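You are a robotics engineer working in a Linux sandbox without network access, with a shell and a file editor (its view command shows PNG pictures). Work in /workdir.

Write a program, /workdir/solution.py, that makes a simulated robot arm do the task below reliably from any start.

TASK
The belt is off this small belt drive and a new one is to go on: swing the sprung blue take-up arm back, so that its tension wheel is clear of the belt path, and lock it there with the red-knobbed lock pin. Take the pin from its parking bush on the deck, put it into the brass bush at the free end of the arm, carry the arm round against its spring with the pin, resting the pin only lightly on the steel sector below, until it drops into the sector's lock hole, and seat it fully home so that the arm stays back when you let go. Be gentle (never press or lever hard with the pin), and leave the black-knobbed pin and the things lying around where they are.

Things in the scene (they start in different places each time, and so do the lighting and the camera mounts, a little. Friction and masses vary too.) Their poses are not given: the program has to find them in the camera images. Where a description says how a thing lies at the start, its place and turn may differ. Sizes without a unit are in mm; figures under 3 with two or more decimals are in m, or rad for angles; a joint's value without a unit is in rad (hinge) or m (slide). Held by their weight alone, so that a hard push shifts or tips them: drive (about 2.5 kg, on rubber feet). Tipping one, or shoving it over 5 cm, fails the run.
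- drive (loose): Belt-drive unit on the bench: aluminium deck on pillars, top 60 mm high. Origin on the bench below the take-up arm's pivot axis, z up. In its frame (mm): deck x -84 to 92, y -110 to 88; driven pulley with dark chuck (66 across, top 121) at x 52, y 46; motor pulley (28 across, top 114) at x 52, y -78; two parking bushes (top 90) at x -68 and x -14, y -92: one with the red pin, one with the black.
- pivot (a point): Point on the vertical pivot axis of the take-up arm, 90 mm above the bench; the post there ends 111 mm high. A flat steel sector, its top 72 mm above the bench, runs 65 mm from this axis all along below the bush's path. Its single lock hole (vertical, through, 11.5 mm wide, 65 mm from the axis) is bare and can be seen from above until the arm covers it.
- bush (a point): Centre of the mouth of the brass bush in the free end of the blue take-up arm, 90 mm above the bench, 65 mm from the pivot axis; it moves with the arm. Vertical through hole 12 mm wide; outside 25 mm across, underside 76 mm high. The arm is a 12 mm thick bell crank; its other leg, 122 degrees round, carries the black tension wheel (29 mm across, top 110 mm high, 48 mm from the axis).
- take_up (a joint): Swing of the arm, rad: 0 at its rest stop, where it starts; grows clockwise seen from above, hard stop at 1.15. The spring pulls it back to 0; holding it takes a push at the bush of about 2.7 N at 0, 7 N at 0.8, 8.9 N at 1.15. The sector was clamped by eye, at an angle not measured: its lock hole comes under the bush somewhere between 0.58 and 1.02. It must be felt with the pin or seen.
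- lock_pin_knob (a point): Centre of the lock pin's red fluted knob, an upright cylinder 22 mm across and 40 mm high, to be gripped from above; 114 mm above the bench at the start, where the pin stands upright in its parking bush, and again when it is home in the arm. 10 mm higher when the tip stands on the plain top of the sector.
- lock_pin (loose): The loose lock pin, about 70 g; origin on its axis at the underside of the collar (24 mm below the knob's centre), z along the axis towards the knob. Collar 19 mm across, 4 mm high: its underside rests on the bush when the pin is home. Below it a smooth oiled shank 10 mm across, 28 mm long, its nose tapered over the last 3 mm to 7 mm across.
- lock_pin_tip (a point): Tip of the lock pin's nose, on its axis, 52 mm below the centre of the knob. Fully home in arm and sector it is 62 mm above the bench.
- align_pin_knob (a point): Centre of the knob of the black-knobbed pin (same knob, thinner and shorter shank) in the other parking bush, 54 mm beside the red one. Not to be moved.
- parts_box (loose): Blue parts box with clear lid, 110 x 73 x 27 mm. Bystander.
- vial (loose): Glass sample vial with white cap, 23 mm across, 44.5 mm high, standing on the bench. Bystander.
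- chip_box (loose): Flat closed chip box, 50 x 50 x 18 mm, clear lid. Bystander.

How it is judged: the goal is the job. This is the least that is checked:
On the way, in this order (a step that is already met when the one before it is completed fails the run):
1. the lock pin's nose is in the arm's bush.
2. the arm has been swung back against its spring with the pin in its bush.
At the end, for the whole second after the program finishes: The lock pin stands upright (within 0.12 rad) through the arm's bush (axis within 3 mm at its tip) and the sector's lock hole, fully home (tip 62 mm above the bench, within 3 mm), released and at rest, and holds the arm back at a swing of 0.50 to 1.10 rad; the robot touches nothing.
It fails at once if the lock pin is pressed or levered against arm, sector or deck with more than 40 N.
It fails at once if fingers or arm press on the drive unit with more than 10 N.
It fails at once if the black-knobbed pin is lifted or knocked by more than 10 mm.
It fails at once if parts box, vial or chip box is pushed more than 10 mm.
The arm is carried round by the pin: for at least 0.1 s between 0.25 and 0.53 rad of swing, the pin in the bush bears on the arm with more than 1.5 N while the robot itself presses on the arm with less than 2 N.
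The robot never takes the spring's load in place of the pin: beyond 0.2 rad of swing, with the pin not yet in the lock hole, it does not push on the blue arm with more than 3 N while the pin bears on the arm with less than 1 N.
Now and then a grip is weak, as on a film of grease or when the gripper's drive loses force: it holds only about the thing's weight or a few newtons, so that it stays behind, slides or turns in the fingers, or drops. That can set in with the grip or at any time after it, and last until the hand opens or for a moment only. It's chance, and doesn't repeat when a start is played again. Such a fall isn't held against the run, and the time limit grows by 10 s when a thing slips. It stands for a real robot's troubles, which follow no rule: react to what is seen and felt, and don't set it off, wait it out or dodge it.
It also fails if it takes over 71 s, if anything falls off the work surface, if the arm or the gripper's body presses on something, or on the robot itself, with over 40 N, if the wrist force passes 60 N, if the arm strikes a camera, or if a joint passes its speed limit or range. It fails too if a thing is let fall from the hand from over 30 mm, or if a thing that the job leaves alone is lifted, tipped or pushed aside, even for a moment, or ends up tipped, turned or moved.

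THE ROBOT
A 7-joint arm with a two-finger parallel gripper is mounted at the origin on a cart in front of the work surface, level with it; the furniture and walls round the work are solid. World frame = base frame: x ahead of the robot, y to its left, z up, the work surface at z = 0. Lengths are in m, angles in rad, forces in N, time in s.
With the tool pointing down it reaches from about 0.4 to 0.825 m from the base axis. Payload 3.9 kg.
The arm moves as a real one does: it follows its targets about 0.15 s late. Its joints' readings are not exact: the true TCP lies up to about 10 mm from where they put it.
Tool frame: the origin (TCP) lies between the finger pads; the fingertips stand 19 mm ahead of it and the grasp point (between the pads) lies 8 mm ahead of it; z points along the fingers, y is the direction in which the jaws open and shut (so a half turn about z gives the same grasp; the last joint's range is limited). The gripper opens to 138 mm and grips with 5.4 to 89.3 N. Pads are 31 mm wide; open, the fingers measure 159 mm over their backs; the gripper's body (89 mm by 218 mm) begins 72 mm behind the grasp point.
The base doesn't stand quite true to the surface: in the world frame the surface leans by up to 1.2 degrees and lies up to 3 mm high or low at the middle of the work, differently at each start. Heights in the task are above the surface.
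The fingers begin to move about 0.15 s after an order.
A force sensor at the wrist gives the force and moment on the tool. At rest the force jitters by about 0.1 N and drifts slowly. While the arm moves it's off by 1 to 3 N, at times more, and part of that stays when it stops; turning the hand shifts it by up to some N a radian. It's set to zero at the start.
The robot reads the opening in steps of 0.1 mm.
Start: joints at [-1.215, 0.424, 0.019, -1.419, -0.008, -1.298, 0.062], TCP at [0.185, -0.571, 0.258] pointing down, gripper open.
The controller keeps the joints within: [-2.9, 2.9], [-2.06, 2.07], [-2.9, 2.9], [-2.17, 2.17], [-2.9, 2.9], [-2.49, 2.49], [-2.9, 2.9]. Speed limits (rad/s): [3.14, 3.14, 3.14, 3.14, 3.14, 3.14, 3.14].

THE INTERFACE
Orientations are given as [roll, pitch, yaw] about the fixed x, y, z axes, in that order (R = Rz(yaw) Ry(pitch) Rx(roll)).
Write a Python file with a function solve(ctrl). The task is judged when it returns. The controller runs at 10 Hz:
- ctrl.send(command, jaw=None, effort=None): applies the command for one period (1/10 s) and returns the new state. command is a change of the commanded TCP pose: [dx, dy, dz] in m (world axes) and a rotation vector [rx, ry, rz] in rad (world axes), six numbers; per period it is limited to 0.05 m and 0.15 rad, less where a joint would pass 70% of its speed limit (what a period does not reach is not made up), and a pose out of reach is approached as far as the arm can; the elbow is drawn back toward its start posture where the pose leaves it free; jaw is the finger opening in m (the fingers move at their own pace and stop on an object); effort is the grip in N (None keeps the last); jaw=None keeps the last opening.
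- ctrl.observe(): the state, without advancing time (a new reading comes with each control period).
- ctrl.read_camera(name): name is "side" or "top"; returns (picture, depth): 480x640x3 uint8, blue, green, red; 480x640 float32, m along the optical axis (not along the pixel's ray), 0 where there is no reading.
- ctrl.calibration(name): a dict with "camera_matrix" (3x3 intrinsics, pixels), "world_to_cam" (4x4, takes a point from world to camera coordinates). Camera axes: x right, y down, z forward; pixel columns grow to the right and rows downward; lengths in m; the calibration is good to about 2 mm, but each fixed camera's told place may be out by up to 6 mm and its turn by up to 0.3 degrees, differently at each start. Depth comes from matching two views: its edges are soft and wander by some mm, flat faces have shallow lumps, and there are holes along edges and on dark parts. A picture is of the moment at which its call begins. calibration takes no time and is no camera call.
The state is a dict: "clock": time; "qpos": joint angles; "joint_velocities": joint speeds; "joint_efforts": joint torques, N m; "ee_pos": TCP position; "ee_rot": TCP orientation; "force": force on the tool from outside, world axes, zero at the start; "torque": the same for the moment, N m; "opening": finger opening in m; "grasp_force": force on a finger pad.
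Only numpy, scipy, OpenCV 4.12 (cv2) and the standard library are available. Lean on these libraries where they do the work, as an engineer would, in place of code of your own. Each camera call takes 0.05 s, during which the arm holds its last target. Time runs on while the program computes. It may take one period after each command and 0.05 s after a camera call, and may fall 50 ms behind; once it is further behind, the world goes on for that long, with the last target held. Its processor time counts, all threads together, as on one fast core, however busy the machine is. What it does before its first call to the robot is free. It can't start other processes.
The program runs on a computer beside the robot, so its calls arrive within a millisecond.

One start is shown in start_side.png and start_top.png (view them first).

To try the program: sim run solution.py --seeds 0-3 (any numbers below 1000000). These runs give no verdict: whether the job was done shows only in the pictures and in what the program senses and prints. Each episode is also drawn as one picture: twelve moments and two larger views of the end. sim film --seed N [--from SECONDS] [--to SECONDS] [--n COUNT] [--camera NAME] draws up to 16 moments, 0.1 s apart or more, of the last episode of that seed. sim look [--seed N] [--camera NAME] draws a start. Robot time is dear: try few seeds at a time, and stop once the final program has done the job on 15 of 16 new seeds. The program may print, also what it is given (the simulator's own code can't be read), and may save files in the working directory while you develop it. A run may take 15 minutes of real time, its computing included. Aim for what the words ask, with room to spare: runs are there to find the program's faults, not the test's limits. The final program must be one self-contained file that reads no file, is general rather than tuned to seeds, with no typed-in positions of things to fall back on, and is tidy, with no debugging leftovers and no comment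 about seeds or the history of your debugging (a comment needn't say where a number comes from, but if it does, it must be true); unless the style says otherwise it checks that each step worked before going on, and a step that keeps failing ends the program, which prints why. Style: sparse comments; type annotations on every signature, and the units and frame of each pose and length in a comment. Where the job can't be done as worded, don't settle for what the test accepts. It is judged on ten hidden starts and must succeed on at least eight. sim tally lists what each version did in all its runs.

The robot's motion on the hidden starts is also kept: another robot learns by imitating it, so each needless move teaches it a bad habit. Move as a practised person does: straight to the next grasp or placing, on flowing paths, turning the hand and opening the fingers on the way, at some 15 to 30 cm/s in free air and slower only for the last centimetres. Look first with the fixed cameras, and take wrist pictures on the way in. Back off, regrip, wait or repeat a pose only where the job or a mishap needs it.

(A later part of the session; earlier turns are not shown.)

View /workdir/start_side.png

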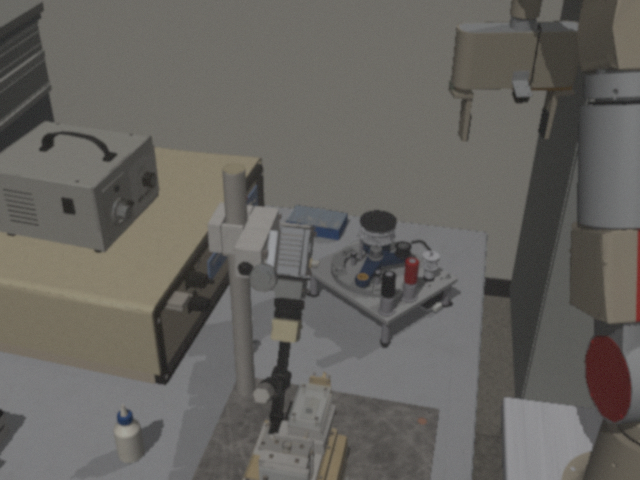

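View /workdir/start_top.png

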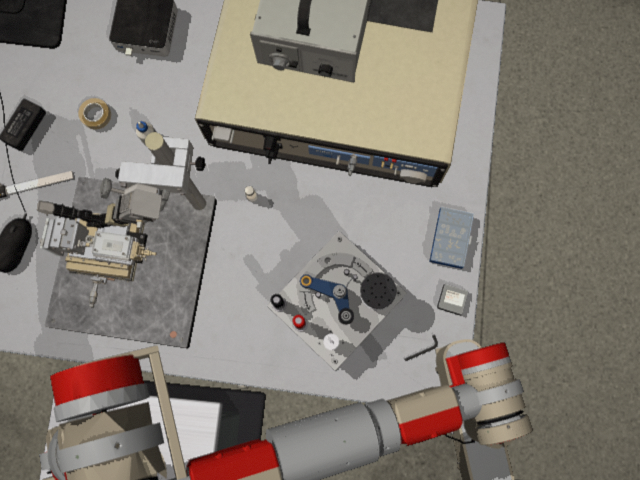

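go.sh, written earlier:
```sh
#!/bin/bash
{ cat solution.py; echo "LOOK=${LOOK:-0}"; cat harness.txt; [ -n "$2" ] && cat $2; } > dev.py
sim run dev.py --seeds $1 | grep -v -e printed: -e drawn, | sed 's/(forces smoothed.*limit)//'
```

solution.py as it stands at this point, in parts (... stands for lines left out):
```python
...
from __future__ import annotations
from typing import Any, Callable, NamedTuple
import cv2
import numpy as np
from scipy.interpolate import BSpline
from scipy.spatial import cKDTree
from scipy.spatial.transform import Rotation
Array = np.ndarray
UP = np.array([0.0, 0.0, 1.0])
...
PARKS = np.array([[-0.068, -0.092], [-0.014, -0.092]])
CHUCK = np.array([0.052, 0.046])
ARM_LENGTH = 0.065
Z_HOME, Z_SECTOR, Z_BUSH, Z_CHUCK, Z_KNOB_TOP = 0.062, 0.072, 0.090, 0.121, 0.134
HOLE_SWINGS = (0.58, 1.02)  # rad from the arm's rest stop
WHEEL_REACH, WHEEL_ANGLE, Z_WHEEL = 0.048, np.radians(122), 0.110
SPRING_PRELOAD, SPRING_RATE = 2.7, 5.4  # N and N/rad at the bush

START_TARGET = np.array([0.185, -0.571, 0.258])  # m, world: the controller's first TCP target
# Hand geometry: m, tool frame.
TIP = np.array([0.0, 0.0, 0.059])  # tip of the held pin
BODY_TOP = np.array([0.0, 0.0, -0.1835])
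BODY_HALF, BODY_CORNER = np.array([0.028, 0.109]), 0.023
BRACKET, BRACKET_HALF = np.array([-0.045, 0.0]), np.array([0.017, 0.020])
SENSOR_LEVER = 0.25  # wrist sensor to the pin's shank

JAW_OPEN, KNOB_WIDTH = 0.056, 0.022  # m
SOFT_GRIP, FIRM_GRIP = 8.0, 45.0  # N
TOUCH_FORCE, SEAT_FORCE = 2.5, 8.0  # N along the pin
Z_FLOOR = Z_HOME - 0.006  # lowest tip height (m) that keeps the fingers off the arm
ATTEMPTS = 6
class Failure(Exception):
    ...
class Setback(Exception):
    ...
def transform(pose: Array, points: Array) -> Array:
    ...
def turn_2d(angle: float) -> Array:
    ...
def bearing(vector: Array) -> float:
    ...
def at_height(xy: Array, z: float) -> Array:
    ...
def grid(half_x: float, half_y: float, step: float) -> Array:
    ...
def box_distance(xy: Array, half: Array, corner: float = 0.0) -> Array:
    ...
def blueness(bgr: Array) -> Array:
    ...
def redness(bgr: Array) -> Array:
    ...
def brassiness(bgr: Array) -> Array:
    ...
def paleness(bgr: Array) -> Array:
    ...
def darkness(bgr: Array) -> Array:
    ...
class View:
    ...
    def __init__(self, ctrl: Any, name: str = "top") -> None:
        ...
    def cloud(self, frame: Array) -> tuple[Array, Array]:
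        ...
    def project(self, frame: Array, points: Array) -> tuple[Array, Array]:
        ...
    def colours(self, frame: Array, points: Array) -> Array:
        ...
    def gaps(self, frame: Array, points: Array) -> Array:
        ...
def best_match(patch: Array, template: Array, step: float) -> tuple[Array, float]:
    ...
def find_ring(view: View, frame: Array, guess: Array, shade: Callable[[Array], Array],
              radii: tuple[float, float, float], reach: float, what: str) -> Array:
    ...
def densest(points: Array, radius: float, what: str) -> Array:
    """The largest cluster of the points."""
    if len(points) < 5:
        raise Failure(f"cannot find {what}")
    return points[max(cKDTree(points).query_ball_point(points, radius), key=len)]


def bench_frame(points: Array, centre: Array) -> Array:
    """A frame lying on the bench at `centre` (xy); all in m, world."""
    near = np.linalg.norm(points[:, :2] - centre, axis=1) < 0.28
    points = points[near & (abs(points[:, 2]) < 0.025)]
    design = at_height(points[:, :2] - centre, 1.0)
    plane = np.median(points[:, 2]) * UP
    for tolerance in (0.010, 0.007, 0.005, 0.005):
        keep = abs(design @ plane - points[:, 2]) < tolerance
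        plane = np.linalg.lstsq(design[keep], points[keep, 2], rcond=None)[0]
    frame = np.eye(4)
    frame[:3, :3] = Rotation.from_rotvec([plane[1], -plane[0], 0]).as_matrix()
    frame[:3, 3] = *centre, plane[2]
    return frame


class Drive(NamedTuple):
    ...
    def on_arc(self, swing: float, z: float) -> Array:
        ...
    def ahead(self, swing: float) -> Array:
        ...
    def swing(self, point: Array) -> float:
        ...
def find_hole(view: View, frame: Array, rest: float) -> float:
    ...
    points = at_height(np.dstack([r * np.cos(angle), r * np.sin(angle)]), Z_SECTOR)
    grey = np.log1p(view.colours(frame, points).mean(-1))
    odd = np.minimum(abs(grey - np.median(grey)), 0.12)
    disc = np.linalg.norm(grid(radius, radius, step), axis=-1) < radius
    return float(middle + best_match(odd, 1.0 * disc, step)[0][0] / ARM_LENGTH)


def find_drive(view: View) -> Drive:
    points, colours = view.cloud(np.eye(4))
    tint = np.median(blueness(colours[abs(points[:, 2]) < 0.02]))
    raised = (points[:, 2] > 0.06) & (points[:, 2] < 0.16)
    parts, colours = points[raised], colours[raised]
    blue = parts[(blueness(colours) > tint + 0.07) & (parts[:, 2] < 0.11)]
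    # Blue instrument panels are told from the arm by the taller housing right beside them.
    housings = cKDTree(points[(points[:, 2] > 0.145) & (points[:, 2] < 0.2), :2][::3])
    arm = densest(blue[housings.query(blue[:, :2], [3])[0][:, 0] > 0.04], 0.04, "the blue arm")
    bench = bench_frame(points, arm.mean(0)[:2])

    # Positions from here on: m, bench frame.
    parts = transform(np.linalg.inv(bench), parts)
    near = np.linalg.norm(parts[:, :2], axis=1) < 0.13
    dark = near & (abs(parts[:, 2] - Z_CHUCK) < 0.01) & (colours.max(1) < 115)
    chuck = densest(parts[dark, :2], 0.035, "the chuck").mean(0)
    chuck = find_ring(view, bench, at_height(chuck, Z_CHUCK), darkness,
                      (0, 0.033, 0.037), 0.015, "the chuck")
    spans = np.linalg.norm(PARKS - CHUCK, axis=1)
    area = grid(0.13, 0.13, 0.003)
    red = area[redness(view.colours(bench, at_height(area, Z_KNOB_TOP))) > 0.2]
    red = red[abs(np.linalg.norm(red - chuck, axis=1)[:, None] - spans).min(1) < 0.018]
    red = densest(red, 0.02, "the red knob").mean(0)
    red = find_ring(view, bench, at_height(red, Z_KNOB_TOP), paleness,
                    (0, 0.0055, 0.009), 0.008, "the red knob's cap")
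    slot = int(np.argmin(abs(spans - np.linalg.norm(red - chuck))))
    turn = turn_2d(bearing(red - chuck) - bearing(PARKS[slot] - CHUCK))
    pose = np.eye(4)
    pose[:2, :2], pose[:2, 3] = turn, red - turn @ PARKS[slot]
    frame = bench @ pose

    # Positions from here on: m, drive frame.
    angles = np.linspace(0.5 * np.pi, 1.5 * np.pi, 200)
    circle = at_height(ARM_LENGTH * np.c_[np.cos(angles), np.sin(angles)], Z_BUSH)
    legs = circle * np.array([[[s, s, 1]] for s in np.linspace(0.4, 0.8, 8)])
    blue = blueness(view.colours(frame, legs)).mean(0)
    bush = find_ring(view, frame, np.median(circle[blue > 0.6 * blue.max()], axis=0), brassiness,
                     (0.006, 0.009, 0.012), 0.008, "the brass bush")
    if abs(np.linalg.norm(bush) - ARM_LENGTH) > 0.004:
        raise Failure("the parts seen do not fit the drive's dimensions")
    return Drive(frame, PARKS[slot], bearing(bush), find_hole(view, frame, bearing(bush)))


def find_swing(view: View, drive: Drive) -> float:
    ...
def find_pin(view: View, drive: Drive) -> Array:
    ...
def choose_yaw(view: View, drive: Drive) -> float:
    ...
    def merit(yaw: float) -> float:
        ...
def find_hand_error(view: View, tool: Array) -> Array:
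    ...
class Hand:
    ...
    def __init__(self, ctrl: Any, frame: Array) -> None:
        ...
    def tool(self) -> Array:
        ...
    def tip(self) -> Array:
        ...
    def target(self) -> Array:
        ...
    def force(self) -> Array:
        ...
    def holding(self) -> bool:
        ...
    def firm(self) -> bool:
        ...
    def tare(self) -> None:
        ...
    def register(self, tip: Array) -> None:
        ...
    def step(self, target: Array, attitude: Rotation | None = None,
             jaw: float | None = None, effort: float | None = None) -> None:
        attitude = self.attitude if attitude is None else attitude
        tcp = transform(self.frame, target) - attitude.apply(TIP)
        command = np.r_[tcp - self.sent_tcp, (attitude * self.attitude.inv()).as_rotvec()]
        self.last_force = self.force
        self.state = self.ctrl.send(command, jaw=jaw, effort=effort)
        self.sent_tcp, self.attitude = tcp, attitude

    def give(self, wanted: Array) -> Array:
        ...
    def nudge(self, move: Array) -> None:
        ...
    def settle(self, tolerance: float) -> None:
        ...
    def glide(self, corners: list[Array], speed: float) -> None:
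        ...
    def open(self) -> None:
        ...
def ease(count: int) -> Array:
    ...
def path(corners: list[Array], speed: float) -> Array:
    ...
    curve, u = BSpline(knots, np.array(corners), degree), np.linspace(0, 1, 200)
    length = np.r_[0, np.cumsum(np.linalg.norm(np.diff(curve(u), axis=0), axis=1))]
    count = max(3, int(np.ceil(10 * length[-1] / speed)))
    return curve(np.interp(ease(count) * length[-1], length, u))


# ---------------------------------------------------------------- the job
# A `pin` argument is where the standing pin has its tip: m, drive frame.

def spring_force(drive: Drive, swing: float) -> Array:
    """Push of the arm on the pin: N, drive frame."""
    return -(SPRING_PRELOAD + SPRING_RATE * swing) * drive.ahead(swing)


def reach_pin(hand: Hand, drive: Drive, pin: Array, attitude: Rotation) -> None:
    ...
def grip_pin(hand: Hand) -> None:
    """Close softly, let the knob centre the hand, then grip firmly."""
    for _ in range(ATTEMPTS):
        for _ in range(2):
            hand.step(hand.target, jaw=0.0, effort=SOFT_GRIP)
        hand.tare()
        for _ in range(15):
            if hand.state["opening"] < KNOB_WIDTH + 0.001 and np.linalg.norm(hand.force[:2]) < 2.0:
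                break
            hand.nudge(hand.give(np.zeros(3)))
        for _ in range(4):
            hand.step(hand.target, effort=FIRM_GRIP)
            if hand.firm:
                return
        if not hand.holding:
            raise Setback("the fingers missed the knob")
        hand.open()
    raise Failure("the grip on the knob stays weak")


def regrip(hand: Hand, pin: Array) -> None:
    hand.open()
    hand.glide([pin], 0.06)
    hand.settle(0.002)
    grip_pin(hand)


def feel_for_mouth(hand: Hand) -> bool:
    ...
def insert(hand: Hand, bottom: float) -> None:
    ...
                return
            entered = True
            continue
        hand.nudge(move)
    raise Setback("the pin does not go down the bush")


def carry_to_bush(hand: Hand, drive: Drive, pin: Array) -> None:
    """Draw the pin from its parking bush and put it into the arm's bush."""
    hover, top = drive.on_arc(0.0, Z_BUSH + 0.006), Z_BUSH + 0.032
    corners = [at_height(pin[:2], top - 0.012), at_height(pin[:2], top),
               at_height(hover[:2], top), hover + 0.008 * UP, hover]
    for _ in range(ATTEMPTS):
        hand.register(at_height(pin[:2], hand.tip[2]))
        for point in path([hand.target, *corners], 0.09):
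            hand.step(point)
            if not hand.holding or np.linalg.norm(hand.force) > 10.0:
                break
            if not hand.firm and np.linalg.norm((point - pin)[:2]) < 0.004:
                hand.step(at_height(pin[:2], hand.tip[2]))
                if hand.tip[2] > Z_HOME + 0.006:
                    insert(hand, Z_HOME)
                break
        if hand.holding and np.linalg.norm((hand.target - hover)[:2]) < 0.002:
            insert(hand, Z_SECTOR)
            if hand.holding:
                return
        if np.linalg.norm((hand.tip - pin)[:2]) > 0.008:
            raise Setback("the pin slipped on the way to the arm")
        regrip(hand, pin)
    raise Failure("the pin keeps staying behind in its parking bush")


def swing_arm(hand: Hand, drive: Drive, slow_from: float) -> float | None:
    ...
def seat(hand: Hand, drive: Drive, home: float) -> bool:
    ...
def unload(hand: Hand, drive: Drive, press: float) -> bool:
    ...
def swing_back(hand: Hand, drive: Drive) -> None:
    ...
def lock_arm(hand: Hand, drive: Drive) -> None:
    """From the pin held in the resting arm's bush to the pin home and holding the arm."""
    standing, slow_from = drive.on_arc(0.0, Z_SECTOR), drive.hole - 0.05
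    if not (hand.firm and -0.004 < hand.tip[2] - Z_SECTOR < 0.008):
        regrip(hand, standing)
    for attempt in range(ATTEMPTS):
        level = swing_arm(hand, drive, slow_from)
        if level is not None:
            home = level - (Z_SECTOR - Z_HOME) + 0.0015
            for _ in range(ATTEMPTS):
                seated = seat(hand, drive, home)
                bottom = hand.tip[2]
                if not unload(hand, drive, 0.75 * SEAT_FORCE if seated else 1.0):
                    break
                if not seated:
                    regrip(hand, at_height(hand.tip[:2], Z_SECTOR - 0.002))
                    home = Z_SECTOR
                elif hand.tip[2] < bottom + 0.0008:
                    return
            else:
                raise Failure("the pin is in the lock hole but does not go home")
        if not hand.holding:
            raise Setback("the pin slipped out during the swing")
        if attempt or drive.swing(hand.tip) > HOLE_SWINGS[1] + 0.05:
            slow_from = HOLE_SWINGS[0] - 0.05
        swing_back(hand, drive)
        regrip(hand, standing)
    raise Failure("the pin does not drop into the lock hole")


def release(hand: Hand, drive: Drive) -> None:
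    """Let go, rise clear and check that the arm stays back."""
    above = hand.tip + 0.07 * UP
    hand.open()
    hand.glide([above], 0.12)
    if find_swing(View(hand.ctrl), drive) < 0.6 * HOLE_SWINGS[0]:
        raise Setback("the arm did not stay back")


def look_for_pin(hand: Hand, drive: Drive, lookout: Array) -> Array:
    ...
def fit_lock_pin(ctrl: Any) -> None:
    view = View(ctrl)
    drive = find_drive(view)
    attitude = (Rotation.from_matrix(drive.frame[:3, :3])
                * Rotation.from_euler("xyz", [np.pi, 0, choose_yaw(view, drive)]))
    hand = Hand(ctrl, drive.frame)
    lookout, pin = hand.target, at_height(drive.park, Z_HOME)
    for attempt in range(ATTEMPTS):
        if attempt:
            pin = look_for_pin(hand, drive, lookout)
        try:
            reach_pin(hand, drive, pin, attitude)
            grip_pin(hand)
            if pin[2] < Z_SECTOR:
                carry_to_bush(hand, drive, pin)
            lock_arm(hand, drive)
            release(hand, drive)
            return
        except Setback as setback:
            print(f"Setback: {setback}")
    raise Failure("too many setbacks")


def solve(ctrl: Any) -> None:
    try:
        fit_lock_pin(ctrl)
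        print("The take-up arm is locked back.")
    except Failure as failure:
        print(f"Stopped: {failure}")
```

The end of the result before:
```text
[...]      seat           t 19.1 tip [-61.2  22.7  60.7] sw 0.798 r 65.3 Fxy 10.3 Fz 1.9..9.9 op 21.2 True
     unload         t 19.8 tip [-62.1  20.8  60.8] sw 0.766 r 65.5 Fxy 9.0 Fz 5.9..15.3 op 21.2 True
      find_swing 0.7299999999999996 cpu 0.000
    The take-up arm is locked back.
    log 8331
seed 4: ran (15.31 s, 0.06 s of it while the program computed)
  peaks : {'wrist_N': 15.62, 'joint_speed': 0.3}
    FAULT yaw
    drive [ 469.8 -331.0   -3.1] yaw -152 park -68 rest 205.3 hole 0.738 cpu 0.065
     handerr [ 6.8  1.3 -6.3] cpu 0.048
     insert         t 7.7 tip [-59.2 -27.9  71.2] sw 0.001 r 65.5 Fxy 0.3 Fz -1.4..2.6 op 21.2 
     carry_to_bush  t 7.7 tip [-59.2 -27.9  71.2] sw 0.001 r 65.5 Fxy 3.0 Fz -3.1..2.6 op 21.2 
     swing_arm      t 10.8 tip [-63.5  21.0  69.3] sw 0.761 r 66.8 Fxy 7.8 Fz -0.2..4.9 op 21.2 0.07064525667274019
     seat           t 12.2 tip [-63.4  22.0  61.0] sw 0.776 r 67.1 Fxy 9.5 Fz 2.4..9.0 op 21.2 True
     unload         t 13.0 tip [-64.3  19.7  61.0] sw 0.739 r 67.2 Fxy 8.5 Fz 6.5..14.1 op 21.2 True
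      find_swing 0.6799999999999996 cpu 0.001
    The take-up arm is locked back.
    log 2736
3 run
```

```bash
cd /workdir; grep -v reach data/log_2682.txt | head -38 | sed -E 's/sw .* F/F/'
```

```text
grip_pin 3.2 cmd [-14.0 -92.0  62.0] tip [-15.3 -92.6  62.0] F [-0.1  1.2 -0.3] op 56.1 g 0.0
grip_pin 3.3 cmd [-14.0 -92.0  62.0] tip [-15.3 -92.6  61.7] F [-0.1  1.2  0.1] op 50.1 g 0.0
grip_pin 3.4 cmd [-14.0 -92.0  62.0] tip [-15.2 -92.7  61.4] F [-0.0 -0.0 -0.1] op 26.6 g 0.0
grip_pin 3.5 cmd [-14.0 -92.0  62.0] tip [-15.0 -92.9  61.4] F [-0.1 -1.2  2.0] op 21.8 g 8.0
grip_pin 3.6 cmd [-14.0 -92.0  62.0] tip [-15.0 -92.9  61.3] F [-0.4 -1.7  3.1] op 21.2 g 44.9
carry_to 3.7 cmd [-13.0 -91.1  63.3] tip [-14.0 -92.0  61.3] F [-0.5 -2.3  4.2] op 21.2 g 44.9
carry_to 3.8 cmd [-13.1 -91.2  67.3] tip [-14.0 -92.0  61.3] F [-0.8 -2.5  4.4] op 21.2 g 44.9
carry_to 3.9 cmd [-13.2 -91.3  73.4] tip [-13.5 -92.1  61.4] F [-1.5 -0.9 -1.1] op 21.2 g 44.9
carry_to 4.0 cmd [-13.4 -91.5  81.4] tip [-12.7 -93.5  64.9] F [-2.5  0.7 -3.2] op 21.2 g 44.9
carry_to 4.1 cmd [-13.6 -91.6  91.0] tip [-12.7 -93.4  73.9] F [-2.0 -0.0 -1.5] op 21.2 g 44.9
carry_to 4.2 cmd [-13.8 -91.8 101.9] tip [-11.7 -92.9  84.5] F [-0.6 -0.3 -1.3] op 21.8 g 5.4
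carry_to 4.3 cmd [-14.0 -92.0  84.5] tip [-12.2 -92.0  94.2] F [ 0.0 -0.0  2.6] op 21.8 g 5.4
insert   4.4 cmd [-14.0 -92.0  84.5] tip [-13.2 -91.8  92.7] F [ 0.6 -1.1 -1.4] op 21.8 g 5.4
insert   4.5 cmd [-14.0 -92.0  84.5] tip [-17.2 -86.7  91.5] F [-0.5  0.8 -2.2] op 21.8 g 5.4
insert   4.6 cmd [-14.0 -92.0  84.5] tip [-15.6 -89.2  89.1] F [0.2 0.6 3.1] op 21.8 g 5.4
insert   4.7 cmd [-14.0 -92.0  84.5] tip [-15.8 -88.9  88.8] F [0.1 0.1 8.4] op 21.8 g 5.4
insert   4.8 cmd [-14.0 -92.0  87.2] tip [-15.6 -89.0  88.6] F [0.3 0.2 7.6] op 21.8 g 5.4
insert   4.9 cmd [-14.0 -92.0  92.1] tip [-15.6 -89.0  88.6] F [0.2 0.4 7.7] op 21.8 g 5.4
insert   5.0 cmd [-14.0 -92.0  94.8] tip [-14.5 -90.0  88.4] F [0.0 1.9 4.7] op 21.9 g 5.4
insert   5.1 cmd [-14.0 -92.0  94.8] tip [-12.1 -93.3  88.1] F [ 0.0  0.0 -0.9] op 21.8 g 5.4
insert   5.2 cmd [-14.0 -92.0  94.8] tip [-10.3 -97.4  88.7] F [ 0.4 -0.2 -0.7] op 21.8 g 5.4
insert   5.3 cmd [-14.0 -92.0  94.8] tip [-12.8 -95.7  90.7] F [-0.1  0.0 -0.9] op 21.8 g 5.4
insert   5.4 cmd [-14.0 -92.0  94.8] tip [-13.8 -93.7  92.3] F [-0.0  0.1 -0.7] op 21.8 g 5.4
insert   5.5 cmd [-14.0 -92.0  94.8] tip [-14.1 -93.1  93.2] F [-0.0 -0.0 -0.8] op 21.8 g 5.4
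insert   5.6 cmd [-14.0 -92.0  94.8] tip [-14.2 -92.7  93.8] F [-0.0 -0.0 -1.0] op 21.8 g 5.4
insert   5.7 cmd [-14.0 -92.0  92.8] tip [-14.2 -92.5  94.0] F [ 0.0 -0.0  0.2] op 21.8 g 5.4
insert   5.8 cmd [-14.0 -92.0  90.8] tip [-14.2 -92.5  93.9] F [ 0.1 -0.0  0.2] op 21.8 g 5.4
insert   5.9 cmd [-14.0 -92.0  88.8] tip [-15.0 -91.4  93.8] F [ 0.1 -0.1  0.2] op 21.8 g 5.4
insert   6.0 cmd [-14.0 -92.1  86.8] tip [-16.4 -89.5  93.8] F [ 0.1 -0.1  0.4] op 21.8 g 5.4
insert   6.1 cmd [-13.9 -92.1  84.8] tip [-16.9 -88.5  92.6] F [-0.1  0.1  0.8] op 21.8 g 5.4
insert   6.2 cmd [-14.0 -92.0  82.8] tip [-15.5 -90.5  88.7] F [ 0.1 -0.2  0.6] op 21.8 g 5.4
insert   6.3 cmd [-13.9 -92.1  80.8] tip [-15.3 -89.5  87.3] F [ 0.5 -0.6  9.6] op 21.8 g 5.4
feel_for 6.4 cmd [-12.0 -91.4  82.8] tip [-14.8 -89.6  85.3] F [ 0.4 -0.3  8.6] op 21.8 g 5.4
regrip   6.5 cmd [-12.0 -91.4  82.8] tip [-14.0 -89.5  85.0] F [ 0.1 -0.6  7.6] op 21.8 g 5.4
regrip   6.6 cmd [-14.8 -89.6  85.3] tip [-13.6 -89.6  84.1] F [ 0.0 -0.0  0.5] op 27.8 g 0.0
regrip   6.7 cmd [-14.8 -89.6  85.3] tip [-13.6 -91.2  83.5] F [-0.1 -0.0  1.3] op 49.4 g 0.0
regrip   6.8 cmd [-14.7 -90.0  81.6] tip [-13.3 -92.3  82.7] F [-0.0  0.1  1.0] op 55.2 g 0.0
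regrip   6.9 cmd [-14.4 -90.8  73.6] tip [-13.7 -92.1  81.0] F [ 0.2 -0.4  1.2] op 55.9 g 0.0
```

```bash
cd /workdir; python3 - <<'E'
s=open('solution.py').read()
def R(a,b):
    global s
    assert s.count(a)==1,a
    s=s.replace(a,b)
def F(name,nxt,new):
    global s
    s=s[:s.index('def '+name+'(')]+new+('\n\n' if new else '')+s[s.index('def '+nxt+'('):]
F('insert','carry_to_bush','''def insert(hand: Hand) -> None:
    """Lower the pin through the arm's bush until it touches the sector."""
    hand.settle(0.0012)
    if hand.force[2] < TOUCH_FORCE:
        hand.tare()
    for _ in range(80):
        if not hand.holding:
            raise Setback("the pin slipped out above the arm's bush")
        if hand.tip[2] < Z_SECTOR - 0.004:
            return
        move, sideways = hand.give(TOUCH_FORCE * UP), np.linalg.norm(hand.force[:2])
        if hand.force[2] < TOUCH_FORCE + 0.3 * sideways:
            pace = np.clip(0.2 * (hand.tip[2] - Z_SECTOR), 0.0005, 0.002)
            hand.nudge(at_height(move[:2], -pace))
        elif sideways > 2.5:
            hand.nudge(move)
        elif hand.tip[2] < Z_SECTOR + 0.008 or not feel_for_mouth(hand):
            return
    raise Setback("the pin does not go down the arm's bush")
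''')
R('''            if not hand.firm and np.linalg.norm((point - pin)[:2]) < 0.004:
                hand.step(at_height(pin[:2], hand.tip[2]))
                if hand.tip[2] > Z_HOME + 0.006:
                    insert(hand, Z_HOME)
''','''            if not hand.firm and point[2] < Z_BUSH + 0.002:  # the lagging pin is still deep in
                hand.step(at_height(pin[:2], hand.tip[2]))
                hand.settle(0.003)
''')
R('''            insert(hand, Z_SECTOR)
            if hand.holding:
                return
''','''            return
''')
R("and put it into the arm's bush","and bring it just above the arm's bush")
R('''                carry_to_bush(hand, drive, pin)
''','''                carry_to_bush(hand, drive, pin)
                insert(hand)
''')
R("hand.register(at_height(pin[:2], hand.tip[2]))","hand.register(pin)")
open('solution.py','w').write(s)
E
sed -i "s/_M={.*/_M={'2682':'weak_lift','1595':'weak_early','1826':'aim','8331':'slide'}/; s/_X\['m'\]=='weak_lift' and/_X['m'][:4]=='weak' and/; s/tip\[2\]>.072/tip[2]>(.072 if _X['m']=='weak_lift' else .064)/; s/^    _cb(h,d,p)/    if _X['m']=='slide': p=p+.013*UP;regrip(h,p)\n    _cb(h,d,p)/" faults2.txt
./go.sh 0-3 faults2.txt | grep -v -e reach_pin -e release -e choose_yaw.0.0 -e grip_pin
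```

```text
seed 0: ran (15.72 s, 0.07 s of it while the program computed)
  peaks : {'wrist_N': 16.25, 'joint_speed': 0.48}
    FAULT weak_lift
    drive [ 484.5 -382.0    3.9] yaw -154 park -14 rest 205.3 hole 0.673 cpu 0.072
     handerr [1.1 5.0 1.0] cpu 0.041
     carry_to_bush  t 5.4 tip [-62.5 -23.0 102.5] sw 0.087 r 66.6 Fxy 2.6 Fz -3.5..4.4 op 21.8 
     insert         t 7.6 tip [-59.1 -28.6  71.7] sw -0.010 r 65.7 Fxy 0.9 Fz -1.1..4.7 op 21.8 
     regrip         t 9.3 tip [-59.0 -28.3  71.1] sw -0.006 r 65.4 Fxy 1.0 Fz -0.1..6.4 op 21.2 
     swing_arm      t 11.4 tip [-64.3  11.9  68.8] sw 0.624 r 65.4 Fxy 7.6 Fz -1.9..4.5 op 21.2 0.07061784034938778
     seat           t 12.7 tip [-64.1  13.9  60.7] sw 0.655 r 65.6 Fxy 9.0 Fz 0.9..10.3 op 21.2 True
     unload         t 13.4 tip [-64.3  12.0  60.8] sw 0.625 r 65.4 Fxy 7.9 Fz 6.9..14.9 op 21.2 True
      find_swing 0.5999999999999996 cpu 0.000
    The take-up arm is locked back.
    log 2682
seed 1: ran (17.32 s, 0.07 s of it while the program computed)
  peaks : {'wrist_N': 17.44, 'joint_speed': 0.31}
    FAULT weak_early
    drive [ 492.3 -279.0    0.4] yaw -112 park -14 rest 205.6 hole 0.896 cpu 0.069
     handerr [ 1.6 -6.5 -0.6] cpu 0.043
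     regrip         t 5.8 tip [-14.4 -92.1  61.6] sw -0.969 r 93.2 Fxy 2.3 Fz -0.8..1.2 op 21.2 
     carry_to_bush  t 7.6 tip [-62.1 -21.6 101.7] sw 0.113 r 65.8 Fxy 2.7 Fz -2.7..2.3 op 21.2 
     insert         t 10.0 tip [-58.9 -27.9  71.3] sw 0.004 r 65.2 Fxy 0.7 Fz -1.5..3.5 op 21.2 
     swing_arm      t 12.8 tip [-60.5  26.8  69.4] sw 0.863 r 66.2 Fxy 9.4 Fz -0.4..6.1 op 21.2 0.07070131680451928
     seat           t 14.3 tip [-59.6  28.2  61.0] sw 0.890 r 65.9 Fxy 9.9 Fz 2.4..8.8 op 21.2 True
     unload         t 15.0 tip [-60.6  26.3  61.0] sw 0.857 r 66.0 Fxy 8.9 Fz 6.3..15.0 op 21.2 True
      find_swing 0.8299999999999995 cpu 0.000
    The take-up arm is locked back.
    log 1595
seed 2: ran (21.01 s, 0.06 s of it while the program computed)
  peaks : {'wrist_N': 16.65, 'joint_speed': 0.35}
    FAULT aim
    drive [ 452.9 -315.8    1.5] yaw -119 park -68 rest 205.1 hole 0.942 cpu 0.067
     handerr [2.1 3.9 1.1] cpu 0.044
     regrip         t 5.2 tip [-68.3 -92.3  61.3] sw -0.495 r 114.8 Fxy 0.2 Fz -0.7..0.5 op 21.2 
     carry_to_bush  t 6.8 tip [-56.7 -25.6 102.2] sw 0.013 r 62.2 Fxy 0.8 Fz -1.8..1.3 op 21.2 
     feel_for_mouth t 10.5 tip [-61.4 -28.9  86.3] sw -0.002 r 67.9 Fxy 2.8 Fz -0.9..12.2 op 21.2 True
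     insert         t 12.9 tip [-61.1 -23.3  71.1] sw 0.074 r 65.4 Fxy 8.3 Fz -0.9..14.5 op 21.2 
     swing_arm      t 16.4 tip [-57.7  32.6  69.4] sw 0.953 r 66.2 Fxy 10.4 Fz -1.3..6.3 op 21.2 0.07066423877949125
     seat           t 17.9 tip [-57.2  33.2  61.0] sw 0.965 r 66.1 Fxy 11.3 Fz 2.7..10.0 op 21.2 True
     unload         t 18.7 tip [-58.5  31.4  61.1] sw 0.931 r 66.4 Fxy 9.6 Fz 5.6..14.3 op 21.2 True
      find_swing 0.8899999999999996 cpu 0.000
    The take-up arm is locked back.
    log 1826
seed 3: ran (19.81 s, 0.06 s of it while the program computed)
  peaks : {'wrist_N': 17.24, 'joint_speed': 0.42}
    FAULT slide
    drive [ 438.0 -369.9   -0.2] yaw -137 park -68 rest 205.4 hole 0.831 cpu 0.074
     handerr [8.1 4.9 1.7] cpu 0.038
     regrip         t 5.0 tip [-68.1 -93.0  74.3] sw -0.495 r 115.2 Fxy 1.1 Fz -1.1..0.6 op 21.1 
     regrip         t 6.5 tip [-68.8 -90.8  75.7] sw -0.479 r 113.9 Fxy 1.5 Fz -0.8..3.2 op 21.1 
     carry_to_bush  t 8.0 tip [-59.9 -23.6 102.4] sw 0.068 r 64.4 Fxy 4.8 Fz -4.2..3.6 op 21.1 
     feel_for_mouth t 11.3 tip [-62.1 -29.7 100.2] sw -0.002 r 68.8 Fxy 2.9 Fz -0.8..12.6 op 21.1 False
     insert         t 11.3 tip [-62.1 -29.7 100.2] sw -0.002 r 68.8 Fxy 2.9 Fz -0.8..12.6 op 21.1 
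     regrip         t 12.9 tip [-58.8 -28.4  71.8] sw -0.007 r 65.3 Fxy 4.1 Fz -1.8..4.3 op 21.2 
     swing_arm      t 15.3 tip [-61.3  21.3  70.0] sw 0.777 r 64.9 Fxy 8.9 Fz -1.2..5.0 op 21.3 0.07118571144094757
     seat           t 16.7 tip [-60.7  22.7  61.4] sw 0.802 r 64.8 Fxy 10.2 Fz 1.5..9.0 op 21.3 True
     unload         t 17.5 tip [-61.5  20.8  61.4] sw 0.769 r 64.9 Fxy 8.8 Fz 6.0..14.9 op 21.2 True
      find_swing 0.7299999999999996 cpu 0.000
    The take-up arm is locked back.
    log 8331
4 run
```

```bash
cd /workdir; python3 - <<'E'
s=open('solution.py').read()
def R(a,b):
    global s
    assert s.count(a)==1,a
    s=s.replace(a,b)
R('''        hand.open()
    raise Failure("the grip''','''        print("The grip is weak: closing again.")
        hand.open()
    raise Failure("the grip''')
R('''def regrip(hand: Hand, pin: Array) -> None:
''','''def regrip(hand: Hand, pin: Array, reason: str) -> None:
    print(f"Regripping: {reason}.")
''')
R("        regrip(hand, pin)\n",'        regrip(hand, pin, "the grip gave way in the parking bush")\n')
R('''        regrip(hand, standing)
    for''','''        regrip(hand, standing, "the pin is weakly held or has slid in the fingers")
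    for''')
R('''        regrip(hand, standing)
''','''        regrip(hand, standing, "the swing had to be given up")
''')
R("Z_SECTOR - 0.002))",'Z_SECTOR - 0.002), "the pin is not home")')
R('''bottom + 0.0008:
''','''bottom + 0.0008:
                    print(f"The pin is home, {1000 * (level - hand.tip[2]):.1f} mm into the sector.")
''')
R('''    if find_swing(View(hand.ctrl), drive) < 0.6 * HOLE_SWINGS[0]:
        raise Setback("the arm did not stay back")
''','''    swing = find_swing(View(hand.ctrl), drive)
    if swing < 0.6 * HOLE_SWINGS[0]:
        raise Setback("the arm did not stay back")
    print(f"The arm stays back at {swing:.2f} rad.")
''')
R('''        print("The take-up arm is locked back.")
''','')
R('''# Hand geometry: m, tool frame.''','''
# Hand geometry: m, tool frame.''')
R('''def bench_frame(points: Array, centre: Array) -> Array:
''','''def bench_frame(points: Array, centre: Array) -> Array:
''')
R('''def find_drive(view: View) -> Drive:
''','''def find_drive(view: View) -> Drive:
    """Place the drive by its chuck and red knob; positions start in m, world."""
''')
R('''             jaw: float | None = None, effort: float | None = None) -> None:
''','''             jaw: float | None = None, effort: float | None = None) -> None:
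        """One period towards tip `target` (m, drive frame) and `attitude` (world); jaw in m."""
''')
R('''    lookout, pin = hand.target, at_height(drive.park, Z_HOME)
''','''    lookout, pin = hand.target, at_height(drive.park, Z_HOME)  # m, drive frame
''')
R('''# A `pin` argument is where the standing pin has its tip: m, drive frame.''','''# Positions and heights are those of the pin's tip: m, drive frame. `pin` is where it stands.''')
open('solution.py','w').write(s)
E
sed -n '/^# -* moving/,$p' solution.py; awk 'length>102' solution.py; sim run solution.py --seeds 100-107 | sed 's/(forces smoothed.*limit)//' | grep -v printed
```

```text
# ---------------------------------------------------------------- moving

class Hand:
    """The gripper, steered by the point where a held pin has its tip (m, drive frame)."""

    def __init__(self, ctrl: Any, frame: Array) -> None:
        self.ctrl, self.state = ctrl, ctrl.observe()
        self.frame = frame.copy()  # the drive frame as the joint readings would place it
        self.sent_tcp = START_TARGET  # m, world
        self.attitude = Rotation.from_euler("xyz", [np.pi, 0, self.state["ee_rot"][2]])  # world
        self.bias, self.last_force = np.zeros(3), np.zeros(3)

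    @property
    def tool(self) -> Array:
        """Reported tool pose: 4x4, m, world."""
        pose = np.eye(4)
        pose[:3, :3] = Rotation.from_euler("xyz", self.state["ee_rot"]).as_matrix()
        pose[:3, 3] = self.state["ee_pos"]
        return pose

    @property
    def tip(self) -> Array:
        return transform(np.linalg.inv(self.frame) @ self.tool, TIP)

    @property
    def target(self) -> Array:
        return transform(np.linalg.inv(self.frame), self.sent_tcp + self.attitude.apply(TIP))

    @property
    def force(self) -> Array:
        """Force on the pin (N, drive frame); sideways from the moment, which drifts less."""
        force, moment = np.array([self.state["force"], self.state["torque"]]) @ self.frame[:3, :3]
        return np.array([-moment[1] / SENSOR_LEVER, moment[0] / SENSOR_LEVER, force[2]]) - self.bias

    @property
    def holding(self) -> bool:
        return self.state["opening"] > KNOB_WIDTH - 0.004

    @property
    def firm(self) -> bool:
        return (abs(self.state["opening"] - KNOB_WIDTH) < 0.003
                and self.state["grasp_force"] > 0.8 * FIRM_GRIP)

    def tare(self) -> None:
        self.bias, self.last_force = self.bias + self.force, np.zeros(3)

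    def register(self, tip: Array) -> None:
        """Shift the coordinates so that the present tip position reads `tip`."""
        self.frame[:3, 3] += self.frame[:3, :3] @ (self.tip - tip)

    def step(self, target: Array, attitude: Rotation | None = None,
             jaw: float | None = None, effort: float | None = None) -> None:
        """One period towards tip `target` (m, drive frame) and `attitude` (world); jaw in m."""
        attitude = self.attitude if attitude is None else attitude
        tcp = transform(self.frame, target) - attitude.apply(TIP)
        command = np.r_[tcp - self.sent_tcp, (attitude * self.attitude.inv()).as_rotvec()]
        self.last_force = self.force
        self.state = self.ctrl.send(command, jaw=jaw, effort=effort)
        self.sent_tcp, self.attitude = tcp, attitude

    def give(self, wanted: Array) -> Array:
        """The move (m) for one period that brings the force on the pin towards `wanted` (N)."""
        force = self.force
        move = [0.0002, 0.0002, 0.00013] * (force - wanted) + 0.0002 * (force - self.last_force)
        return np.clip(move, -0.002, 0.002)

    def nudge(self, move: Array) -> None:
        self.step(self.target + move)

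    def settle(self, tolerance: float) -> None:
        """Hold the target until the tip stays within `tolerance` (m) of it or meets something."""
        was_there = False
        for _ in range(12):
            error = self.tip - self.target
            there = np.linalg.norm(error[:2]) < tolerance and abs(error[2]) < 3 * tolerance
            if (there and was_there) or self.force[2] > 2 * TOUCH_FORCE:
                return
            was_there = there
            self.step(self.target)

    def glide(self, corners: list[Array], speed: float) -> None:
        for point in path([self.target, *corners], speed):
            self.step(point)

    def open(self) -> None:
        """Open where the hand is, taking out the lead its target has built up under load."""
        here = self.tip
        self.step(self.target, jaw=JAW_OPEN)
        for _ in range(15):
            self.step(here)
            if self.state["opening"] > JAW_OPEN - 0.012:
                return
        raise Failure("the fingers do not open")


def ease(count: int) -> Array:
    u = np.arange(1, count + 1) / count
    return u * u * (3 - 2 * u)


def path(corners: list[Array], speed: float) -> Array:
    """One point per period along a rounded polyline (m), at mean `speed` (m/s)."""
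    degree = min(2, len(corners) - 1)
    knots = np.r_[[0] * degree, np.linspace(0, 1, len(corners) - degree + 1), [1] * degree]
    curve, u = BSpline(knots, np.array(corners), degree), np.linspace(0, 1, 200)
    length = np.r_[0, np.cumsum(np.linalg.norm(np.diff(curve(u), axis=0), axis=1))]
    count = max(3, int(np.ceil(10 * length[-1] / speed)))
    return curve(np.interp(ease(count) * length[-1], length, u))


# ---------------------------------------------------------------- the job
# Positions and heights are those of the pin's tip: m, drive frame. `pin` is where it stands.

def spring_force(drive: Drive, swing: float) -> Array:
    """Push of the arm on the pin: N, drive frame."""
    return -(SPRING_PRELOAD + SPRING_RATE * swing) * drive.ahead(swing)


def reach_pin(hand: Hand, drive: Drive, pin: Array, attitude: Rotation) -> None:
    """Sweep down round the knob, correcting the hand's position from a picture on the way."""
    start, turn = hand.attitude, (attitude * hand.attitude.inv()).as_rotvec()
    points = path([hand.target, pin + 0.11 * UP, pin + 0.04 * UP, pin], 0.18)
    points = points[np.linalg.norm(points - pin, axis=1) > 0.04]
    for point, share in zip(points, np.r_[ease(len(points) - 2), 1, 1]):
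        hand.step(point, Rotation.from_rotvec(share * turn) * start, JAW_OPEN, SOFT_GRIP)
    seen_tip = transform(hand.tool, TIP) + find_hand_error(View(hand.ctrl), hand.tool)  # m, world
    hand.register(transform(np.linalg.inv(drive.frame), seen_tip))
    remaining = hand.target - pin
    for share in np.linspace(1, 0, 7)[1:]:
        hand.step(pin + remaining * share ** np.array([4, 4, 2]))
    hand.settle(0.003)


def grip_pin(hand: Hand) -> None:
    """Close softly, let the knob centre the hand, then grip firmly."""
    for _ in range(ATTEMPTS):
        for _ in range(2):
            hand.step(hand.target, jaw=0.0, effort=SOFT_GRIP)
        hand.tare()
        for _ in range(15):
            if hand.state["opening"] < KNOB_WIDTH + 0.001 and np.linalg.norm(hand.force[:2]) < 2.0:
                break
            hand.nudge(hand.give(np.zeros(3)))
        for _ in range(4):
            hand.step(hand.target, effort=FIRM_GRIP)
            if hand.firm:
                return
        if not hand.holding:
            raise Setback("the fingers missed the knob")
        print("The grip is weak: closing again.")
        hand.open()
    raise Failure("the grip on the knob stays weak")


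def regrip(hand: Hand, pin: Array, reason: str) -> None:
    print(f"Regripping: {reason}.")
    hand.open()
    hand.glide([pin], 0.06)
    hand.settle(0.002)
    grip_pin(hand)


def feel_for_mouth(hand: Hand) -> bool:
    """Spiral with the nose; True if it sinks, False if the bush already surrounds the shank."""
    height, offset = hand.tip[2], np.zeros(2)
    for count in range(1, 70):
        previous, offset = offset, (0.002 + 0.0001 * count) * turn_2d(0.35 * count)[:, 0]
        hand.nudge(at_height(offset - previous, hand.give(TOUCH_FORCE * UP)[2]))
        if hand.tip[2] < height - 0.002:
            return True
        if np.linalg.norm(hand.force[:2]) > 2.0 + 0.5 * abs(hand.force[2]):
            return False
        if not hand.holding:
            break
    raise Setback("the pin's nose did not find the bush")


def insert(hand: Hand) -> None:
    """Lower the pin through the arm's bush until it touches the sector."""
    hand.settle(0.0012)
    if hand.force[2] < TOUCH_FORCE:
        hand.tare()
    for _ in range(80):
        if not hand.holding:
            raise Setback("the pin slipped out above the arm's bush")
        if hand.tip[2] < Z_SECTOR - 0.004:
            return
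        move, sideways = hand.give(TOUCH_FORCE * UP), np.linalg.norm(hand.force[:2])
        if hand.force[2] < TOUCH_FORCE + 0.3 * sideways:
            pace = np.clip(0.2 * (hand.tip[2] - Z_SECTOR), 0.0005, 0.002)
            hand.nudge(at_height(move[:2], -pace))
        elif sideways > 2.5:
            hand.nudge(move)
        elif hand.tip[2] < Z_SECTOR + 0.008 or not feel_for_mouth(hand):
            return
    raise Setback("the pin does not go down the arm's bush")


def carry_to_bush(hand: Hand, drive: Drive, pin: Array) -> None:
    """Draw the pin from its parking bush and bring it just above the arm's bush."""
    hover, top = drive.on_arc(0.0, Z_BUSH + 0.006), Z_BUSH + 0.032
    corners = [at_height(pin[:2], top - 0.012), at_height(pin[:2], top),
               at_height(hover[:2], top), hover + 0.008 * UP, hover]
    for _ in range(ATTEMPTS):
        hand.register(pin)
        for point in path([hand.target, *corners], 0.09):
            hand.step(point)
            if not hand.holding or np.linalg.norm(hand.force) > 10.0:
                break
            if not hand.firm and point[2] < Z_BUSH + 0.002:  # the lagging pin is still deep in
                hand.step(at_height(pin[:2], hand.tip[2]))
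                hand.settle(0.003)
                break
        if hand.holding and np.linalg.norm((hand.target - hover)[:2]) < 0.002:
            return
        if np.linalg.norm((hand.tip - pin)[:2]) > 0.008:
            raise Setback("the pin slipped on the way to the arm")
        regrip(hand, pin, "the grip gave way in the parking bush")
    raise Failure("the pin keeps staying behind in its parking bush")


def swing_arm(hand: Hand, drive: Drive, slow_from: float) -> float | None:
    """Carry the arm round until the nose drops; the tip height (m) it dropped from, or None."""
    level, weak = hand.tip[2], 0
    hand.nudge(0.003 * UP)  # the hand sags by about this much as it sets off sideways
    for count in range(1, 120):
        tip, swing = hand.tip, drive.swing(hand.tip)
        load = -hand.force @ drive.ahead(swing)
        snagged = load > SPRING_PRELOAD + SPRING_RATE * swing + 7.0
        if swing > HOLE_SWINGS[0] - 0.12:
            if snagged or tip[2] < level - 0.0012:
                return level
            level = max(tip[2], level - 0.00005) if swing > slow_from - 0.06 else tip[2]
        else:
            level = tip[2]
        weak = 0 if hand.firm else weak + 1
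        sliding = weak > 2 or tip[2] < Z_SECTOR - 0.006
        if sliding or snagged or swing > HOLE_SWINGS[1] + 0.08 or (swing > 0.25 and load < 1.0):
            return None
        pace = min(0.015 * count, np.clip(0.22 * (slow_from - swing), 0.01, 0.05))
        ahead = drive.ahead(swing + 2 * pace)
        # Friction in the bush takes a part of the downward push that grows with the load.
        move = hand.give((2.2 + 0.35 * max(load, 0.0)) * UP)
        outward = np.cross(UP, drive.ahead(swing))
        hand.nudge(pace * ARM_LENGTH * ahead + (move @ outward) * outward + move[2] * UP)
    return None


def seat(hand: Hand, drive: Drive, home: float) -> bool:
    """Bearing the spring, press the pin down; True if it stops firmly at or below `home` (m)."""
    wanted = spring_force(drive, drive.swing(hand.tip)) + SEAT_FORCE * UP
    stalled = 0
    for _ in range(60):
        height = hand.tip[2]
        free = height > home + 0.003 and hand.force[2] < 0.8 * SEAT_FORCE
        hand.nudge(hand.give(wanted + 0.6 * stalled * UP) - 0.0006 * free * UP)
        stopped = hand.force[2] > 0.8 * SEAT_FORCE and height - hand.tip[2] < 0.0002
        stalled = stalled + 1 if stopped else 0
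        if stalled >= 10 or hand.tip[2] < Z_FLOOR or not hand.firm:
            break
        if stalled >= 2 and hand.tip[2] < home:
            return True
    return False


def unload(hand: Hand, drive: Drive, press: float) -> bool:
    """Pressing down with `press` (N), yield to the spring; True if the lock hole takes its load."""
    start = drive.swing(hand.tip)
    for _ in range(30):
        hand.nudge(hand.give(press * UP * (hand.firm and hand.tip[2] > Z_FLOOR)))
        if drive.swing(hand.tip) < start - 0.15:
            break
        if hand.force @ drive.ahead(start) > -2.5 and hand.force[2] < press + 3.0:
            return True
    return False


def swing_back(hand: Hand, drive: Drive) -> None:
    """Ease the arm back to its rest stop with the pin."""
    for _ in range(60):
        swing = drive.swing(hand.tip)
        if swing < 0.04:
            return
        pace = np.clip(0.25 * swing, 0.02, 0.06)
        move, outward = hand.give(np.zeros(3)), np.cross(UP, drive.ahead(swing))
        hand.nudge(-pace * ARM_LENGTH * drive.ahead(swing - 2 * pace)
                   + (move @ outward) * outward + move[2] * UP)
        if np.linalg.norm(hand.force) > 20.0:
            break
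    raise Failure("the arm does not swing back to its rest stop")


def lock_arm(hand: Hand, drive: Drive) -> None:
    """From the pin held in the resting arm's bush to the pin home and holding the arm."""
    standing, slow_from = drive.on_arc(0.0, Z_SECTOR), drive.hole - 0.05
    if not (hand.firm and -0.004 < hand.tip[2] - Z_SECTOR < 0.008):
        regrip(hand, standing, "the pin is weakly held or has slid in the fingers")
    for attempt in range(ATTEMPTS):
        level = swing_arm(hand, drive, slow_from)
        if level is not None:
            home = level - (Z_SECTOR - Z_HOME) + 0.0015
            for _ in range(ATTEMPTS):
                seated = seat(hand, drive, home)
                bottom = hand.tip[2]
                if not unload(hand, drive, 0.75 * SEAT_FORCE if seated else 1.0):
                    break
                if not seated:
                    regrip(hand, at_height(hand.tip[:2], Z_SECTOR - 0.002), "the pin is not home")
                    home = Z_SECTOR
                elif hand.tip[2] < bottom + 0.0008:
                    print(f"The pin is home, {1000 * (level - hand.tip[2]):.1f} mm into the sector.")
                    return
            else:
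                raise Failure("the pin is in the lock hole but does not go home")
        if not hand.holding:
            raise Setback("the pin slipped out during the swing")
        if attempt or drive.swing(hand.tip) > HOLE_SWINGS[1] + 0.05:
            slow_from = HOLE_SWINGS[0] - 0.05
        swing_back(hand, drive)
        regrip(hand, standing, "the swing had to be given up")
    raise Failure("the pin does not drop into the lock hole")


def release(hand: Hand, drive: Drive) -> None:
    """Let go, rise clear and check that the arm stays back."""
    above = hand.tip + 0.07 * UP
    hand.open()
    hand.glide([above], 0.12)
    swing = find_swing(View(hand.ctrl), drive)
    if swing < 0.6 * HOLE_SWINGS[0]:
        raise Setback("the arm did not stay back")
    print(f"The arm stays back at {swing:.2f} rad.")


def look_for_pin(hand: Hand, drive: Drive, lookout: Array) -> Array:
    """Clear the camera's view by going to `lookout` (m, drive frame) and find the pin."""
    hand.open()
    hand.glide([hand.target + 0.06 * UP, at_height(hand.target[:2], lookout[2]), lookout], 0.2)
    return find_pin(View(hand.ctrl), drive)


def fit_lock_pin(ctrl: Any) -> None:
    view = View(ctrl)
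    drive = find_drive(view)
    attitude = (Rotation.from_matrix(drive.frame[:3, :3])
                * Rotation.from_euler("xyz", [np.pi, 0, choose_yaw(view, drive)]))
    hand = Hand(ctrl, drive.frame)
    lookout, pin = hand.target, at_height(drive.park, Z_HOME)  # m, drive frame
    for attempt in range(ATTEMPTS):
        if attempt:
            pin = look_for_pin(hand, drive, lookout)
        try:
            reach_pin(hand, drive, pin, attitude)
            grip_pin(hand)
            if pin[2] < Z_SECTOR:
                carry_to_bush(hand, drive, pin)
                insert(hand)
            lock_arm(hand, drive)
            release(hand, drive)
            return
        except Setback as setback:
            print(f"Setback: {setback}")
    raise Failure("too many setbacks")


def solve(ctrl: Any) -> None:
    try:
        fit_lock_pin(ctrl)
    except Failure as failure:
        print(f"Stopped: {failure}")
    hub, tyre = (np.log1p(paleness(view.colours(drive.frame, at_height(centres + r * circle, Z_WHEEL))))
        edge = box_distance(grid(*(BODY_HALF + rim), step) @ turn_2d(yaw), BODY_HALF, BODY_CORNER) + rim
seed 100: ran (17.9 s, 0.05 s of it while the program computed)
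  peaks : {'wrist_N': 9.74, 'joint_speed': 0.46}
    Regripping: the pin is not home.
    Regripping: the pin is not home.
    The pin is home, 4.7 mm into the sector.
    The arm stays back at 0.53 rad.
seed 101: ran (15.41 s, 0.06 s of it while the program computed)
  peaks : {'wrist_N': 15.76, 'joint_speed': 0.39}
    The pin is home, 9.5 mm into the sector.
    The arm stays back at 0.84 rad.
seed 102: ran (14.23 s, 0.08 s of it while the program computed)
  peaks : {'wrist_N': 14.05, 'joint_speed': 0.3}
    The pin is home, 9.8 mm into the sector.
    The arm stays back at 0.67 rad.
seed 103: ran (14.02 s, 0.07 s of it while the program computed)
  peaks : {'wrist_N': 14.16, 'joint_speed': 0.33}
    The pin is home, 9.8 mm into the sector.
    The arm stays back at 0.60 rad.
seed 104: ran (13.91 s, 0.06 s of it while the program computed)
  peaks : {'wrist_N': 15.3, 'joint_speed': 0.36}
    The pin is home, 9.8 mm into the sector.
    The arm stays back at 0.64 rad.
seed 105: ran (14.62 s, 0.07 s of it while the program computed)
  peaks : {'wrist_N': 15.62, 'joint_speed': 0.38}
    The pin is home, 9.7 mm into the sector.
    The arm stays back at 0.76 rad.
seed 106: ran (14.22 s, 0.07 s of it while the program computed)
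  peaks : {'wrist_N': 15.75, 'joint_speed': 0.32}
    The pin is home, 9.7 mm into the sector.
    The arm stays back at 0.65 rad.
seed 107: ran (14.48 s, 0.13 s of it while the program computed)
  peaks : {'wrist_N': 14.91, 'joint_speed': 0.4}
    The pin is home, 9.7 mm into the sector.
    The arm stays back at 0.61 rad.
seed 100 drawn, picture: /workdir/pics/film_53_100.png
seed 101 drawn, picture: /workdir/pics/film_53_101.png
seed 102 drawn, picture: /workdir/pics/film_53_102.png
seed 103 drawn, picture: /workdir/pics/film_53_103.png
seed 104 drawn, picture: /workdir/pics/film_53_104.png
seed 105 drawn, picture: /workdir/pics/film_53_105.png
seed 106 drawn, picture: /workdir/pics/film_53_106.png
seed 107 drawn, picture: /workdir/pics/film_53_107.png
8 run
```

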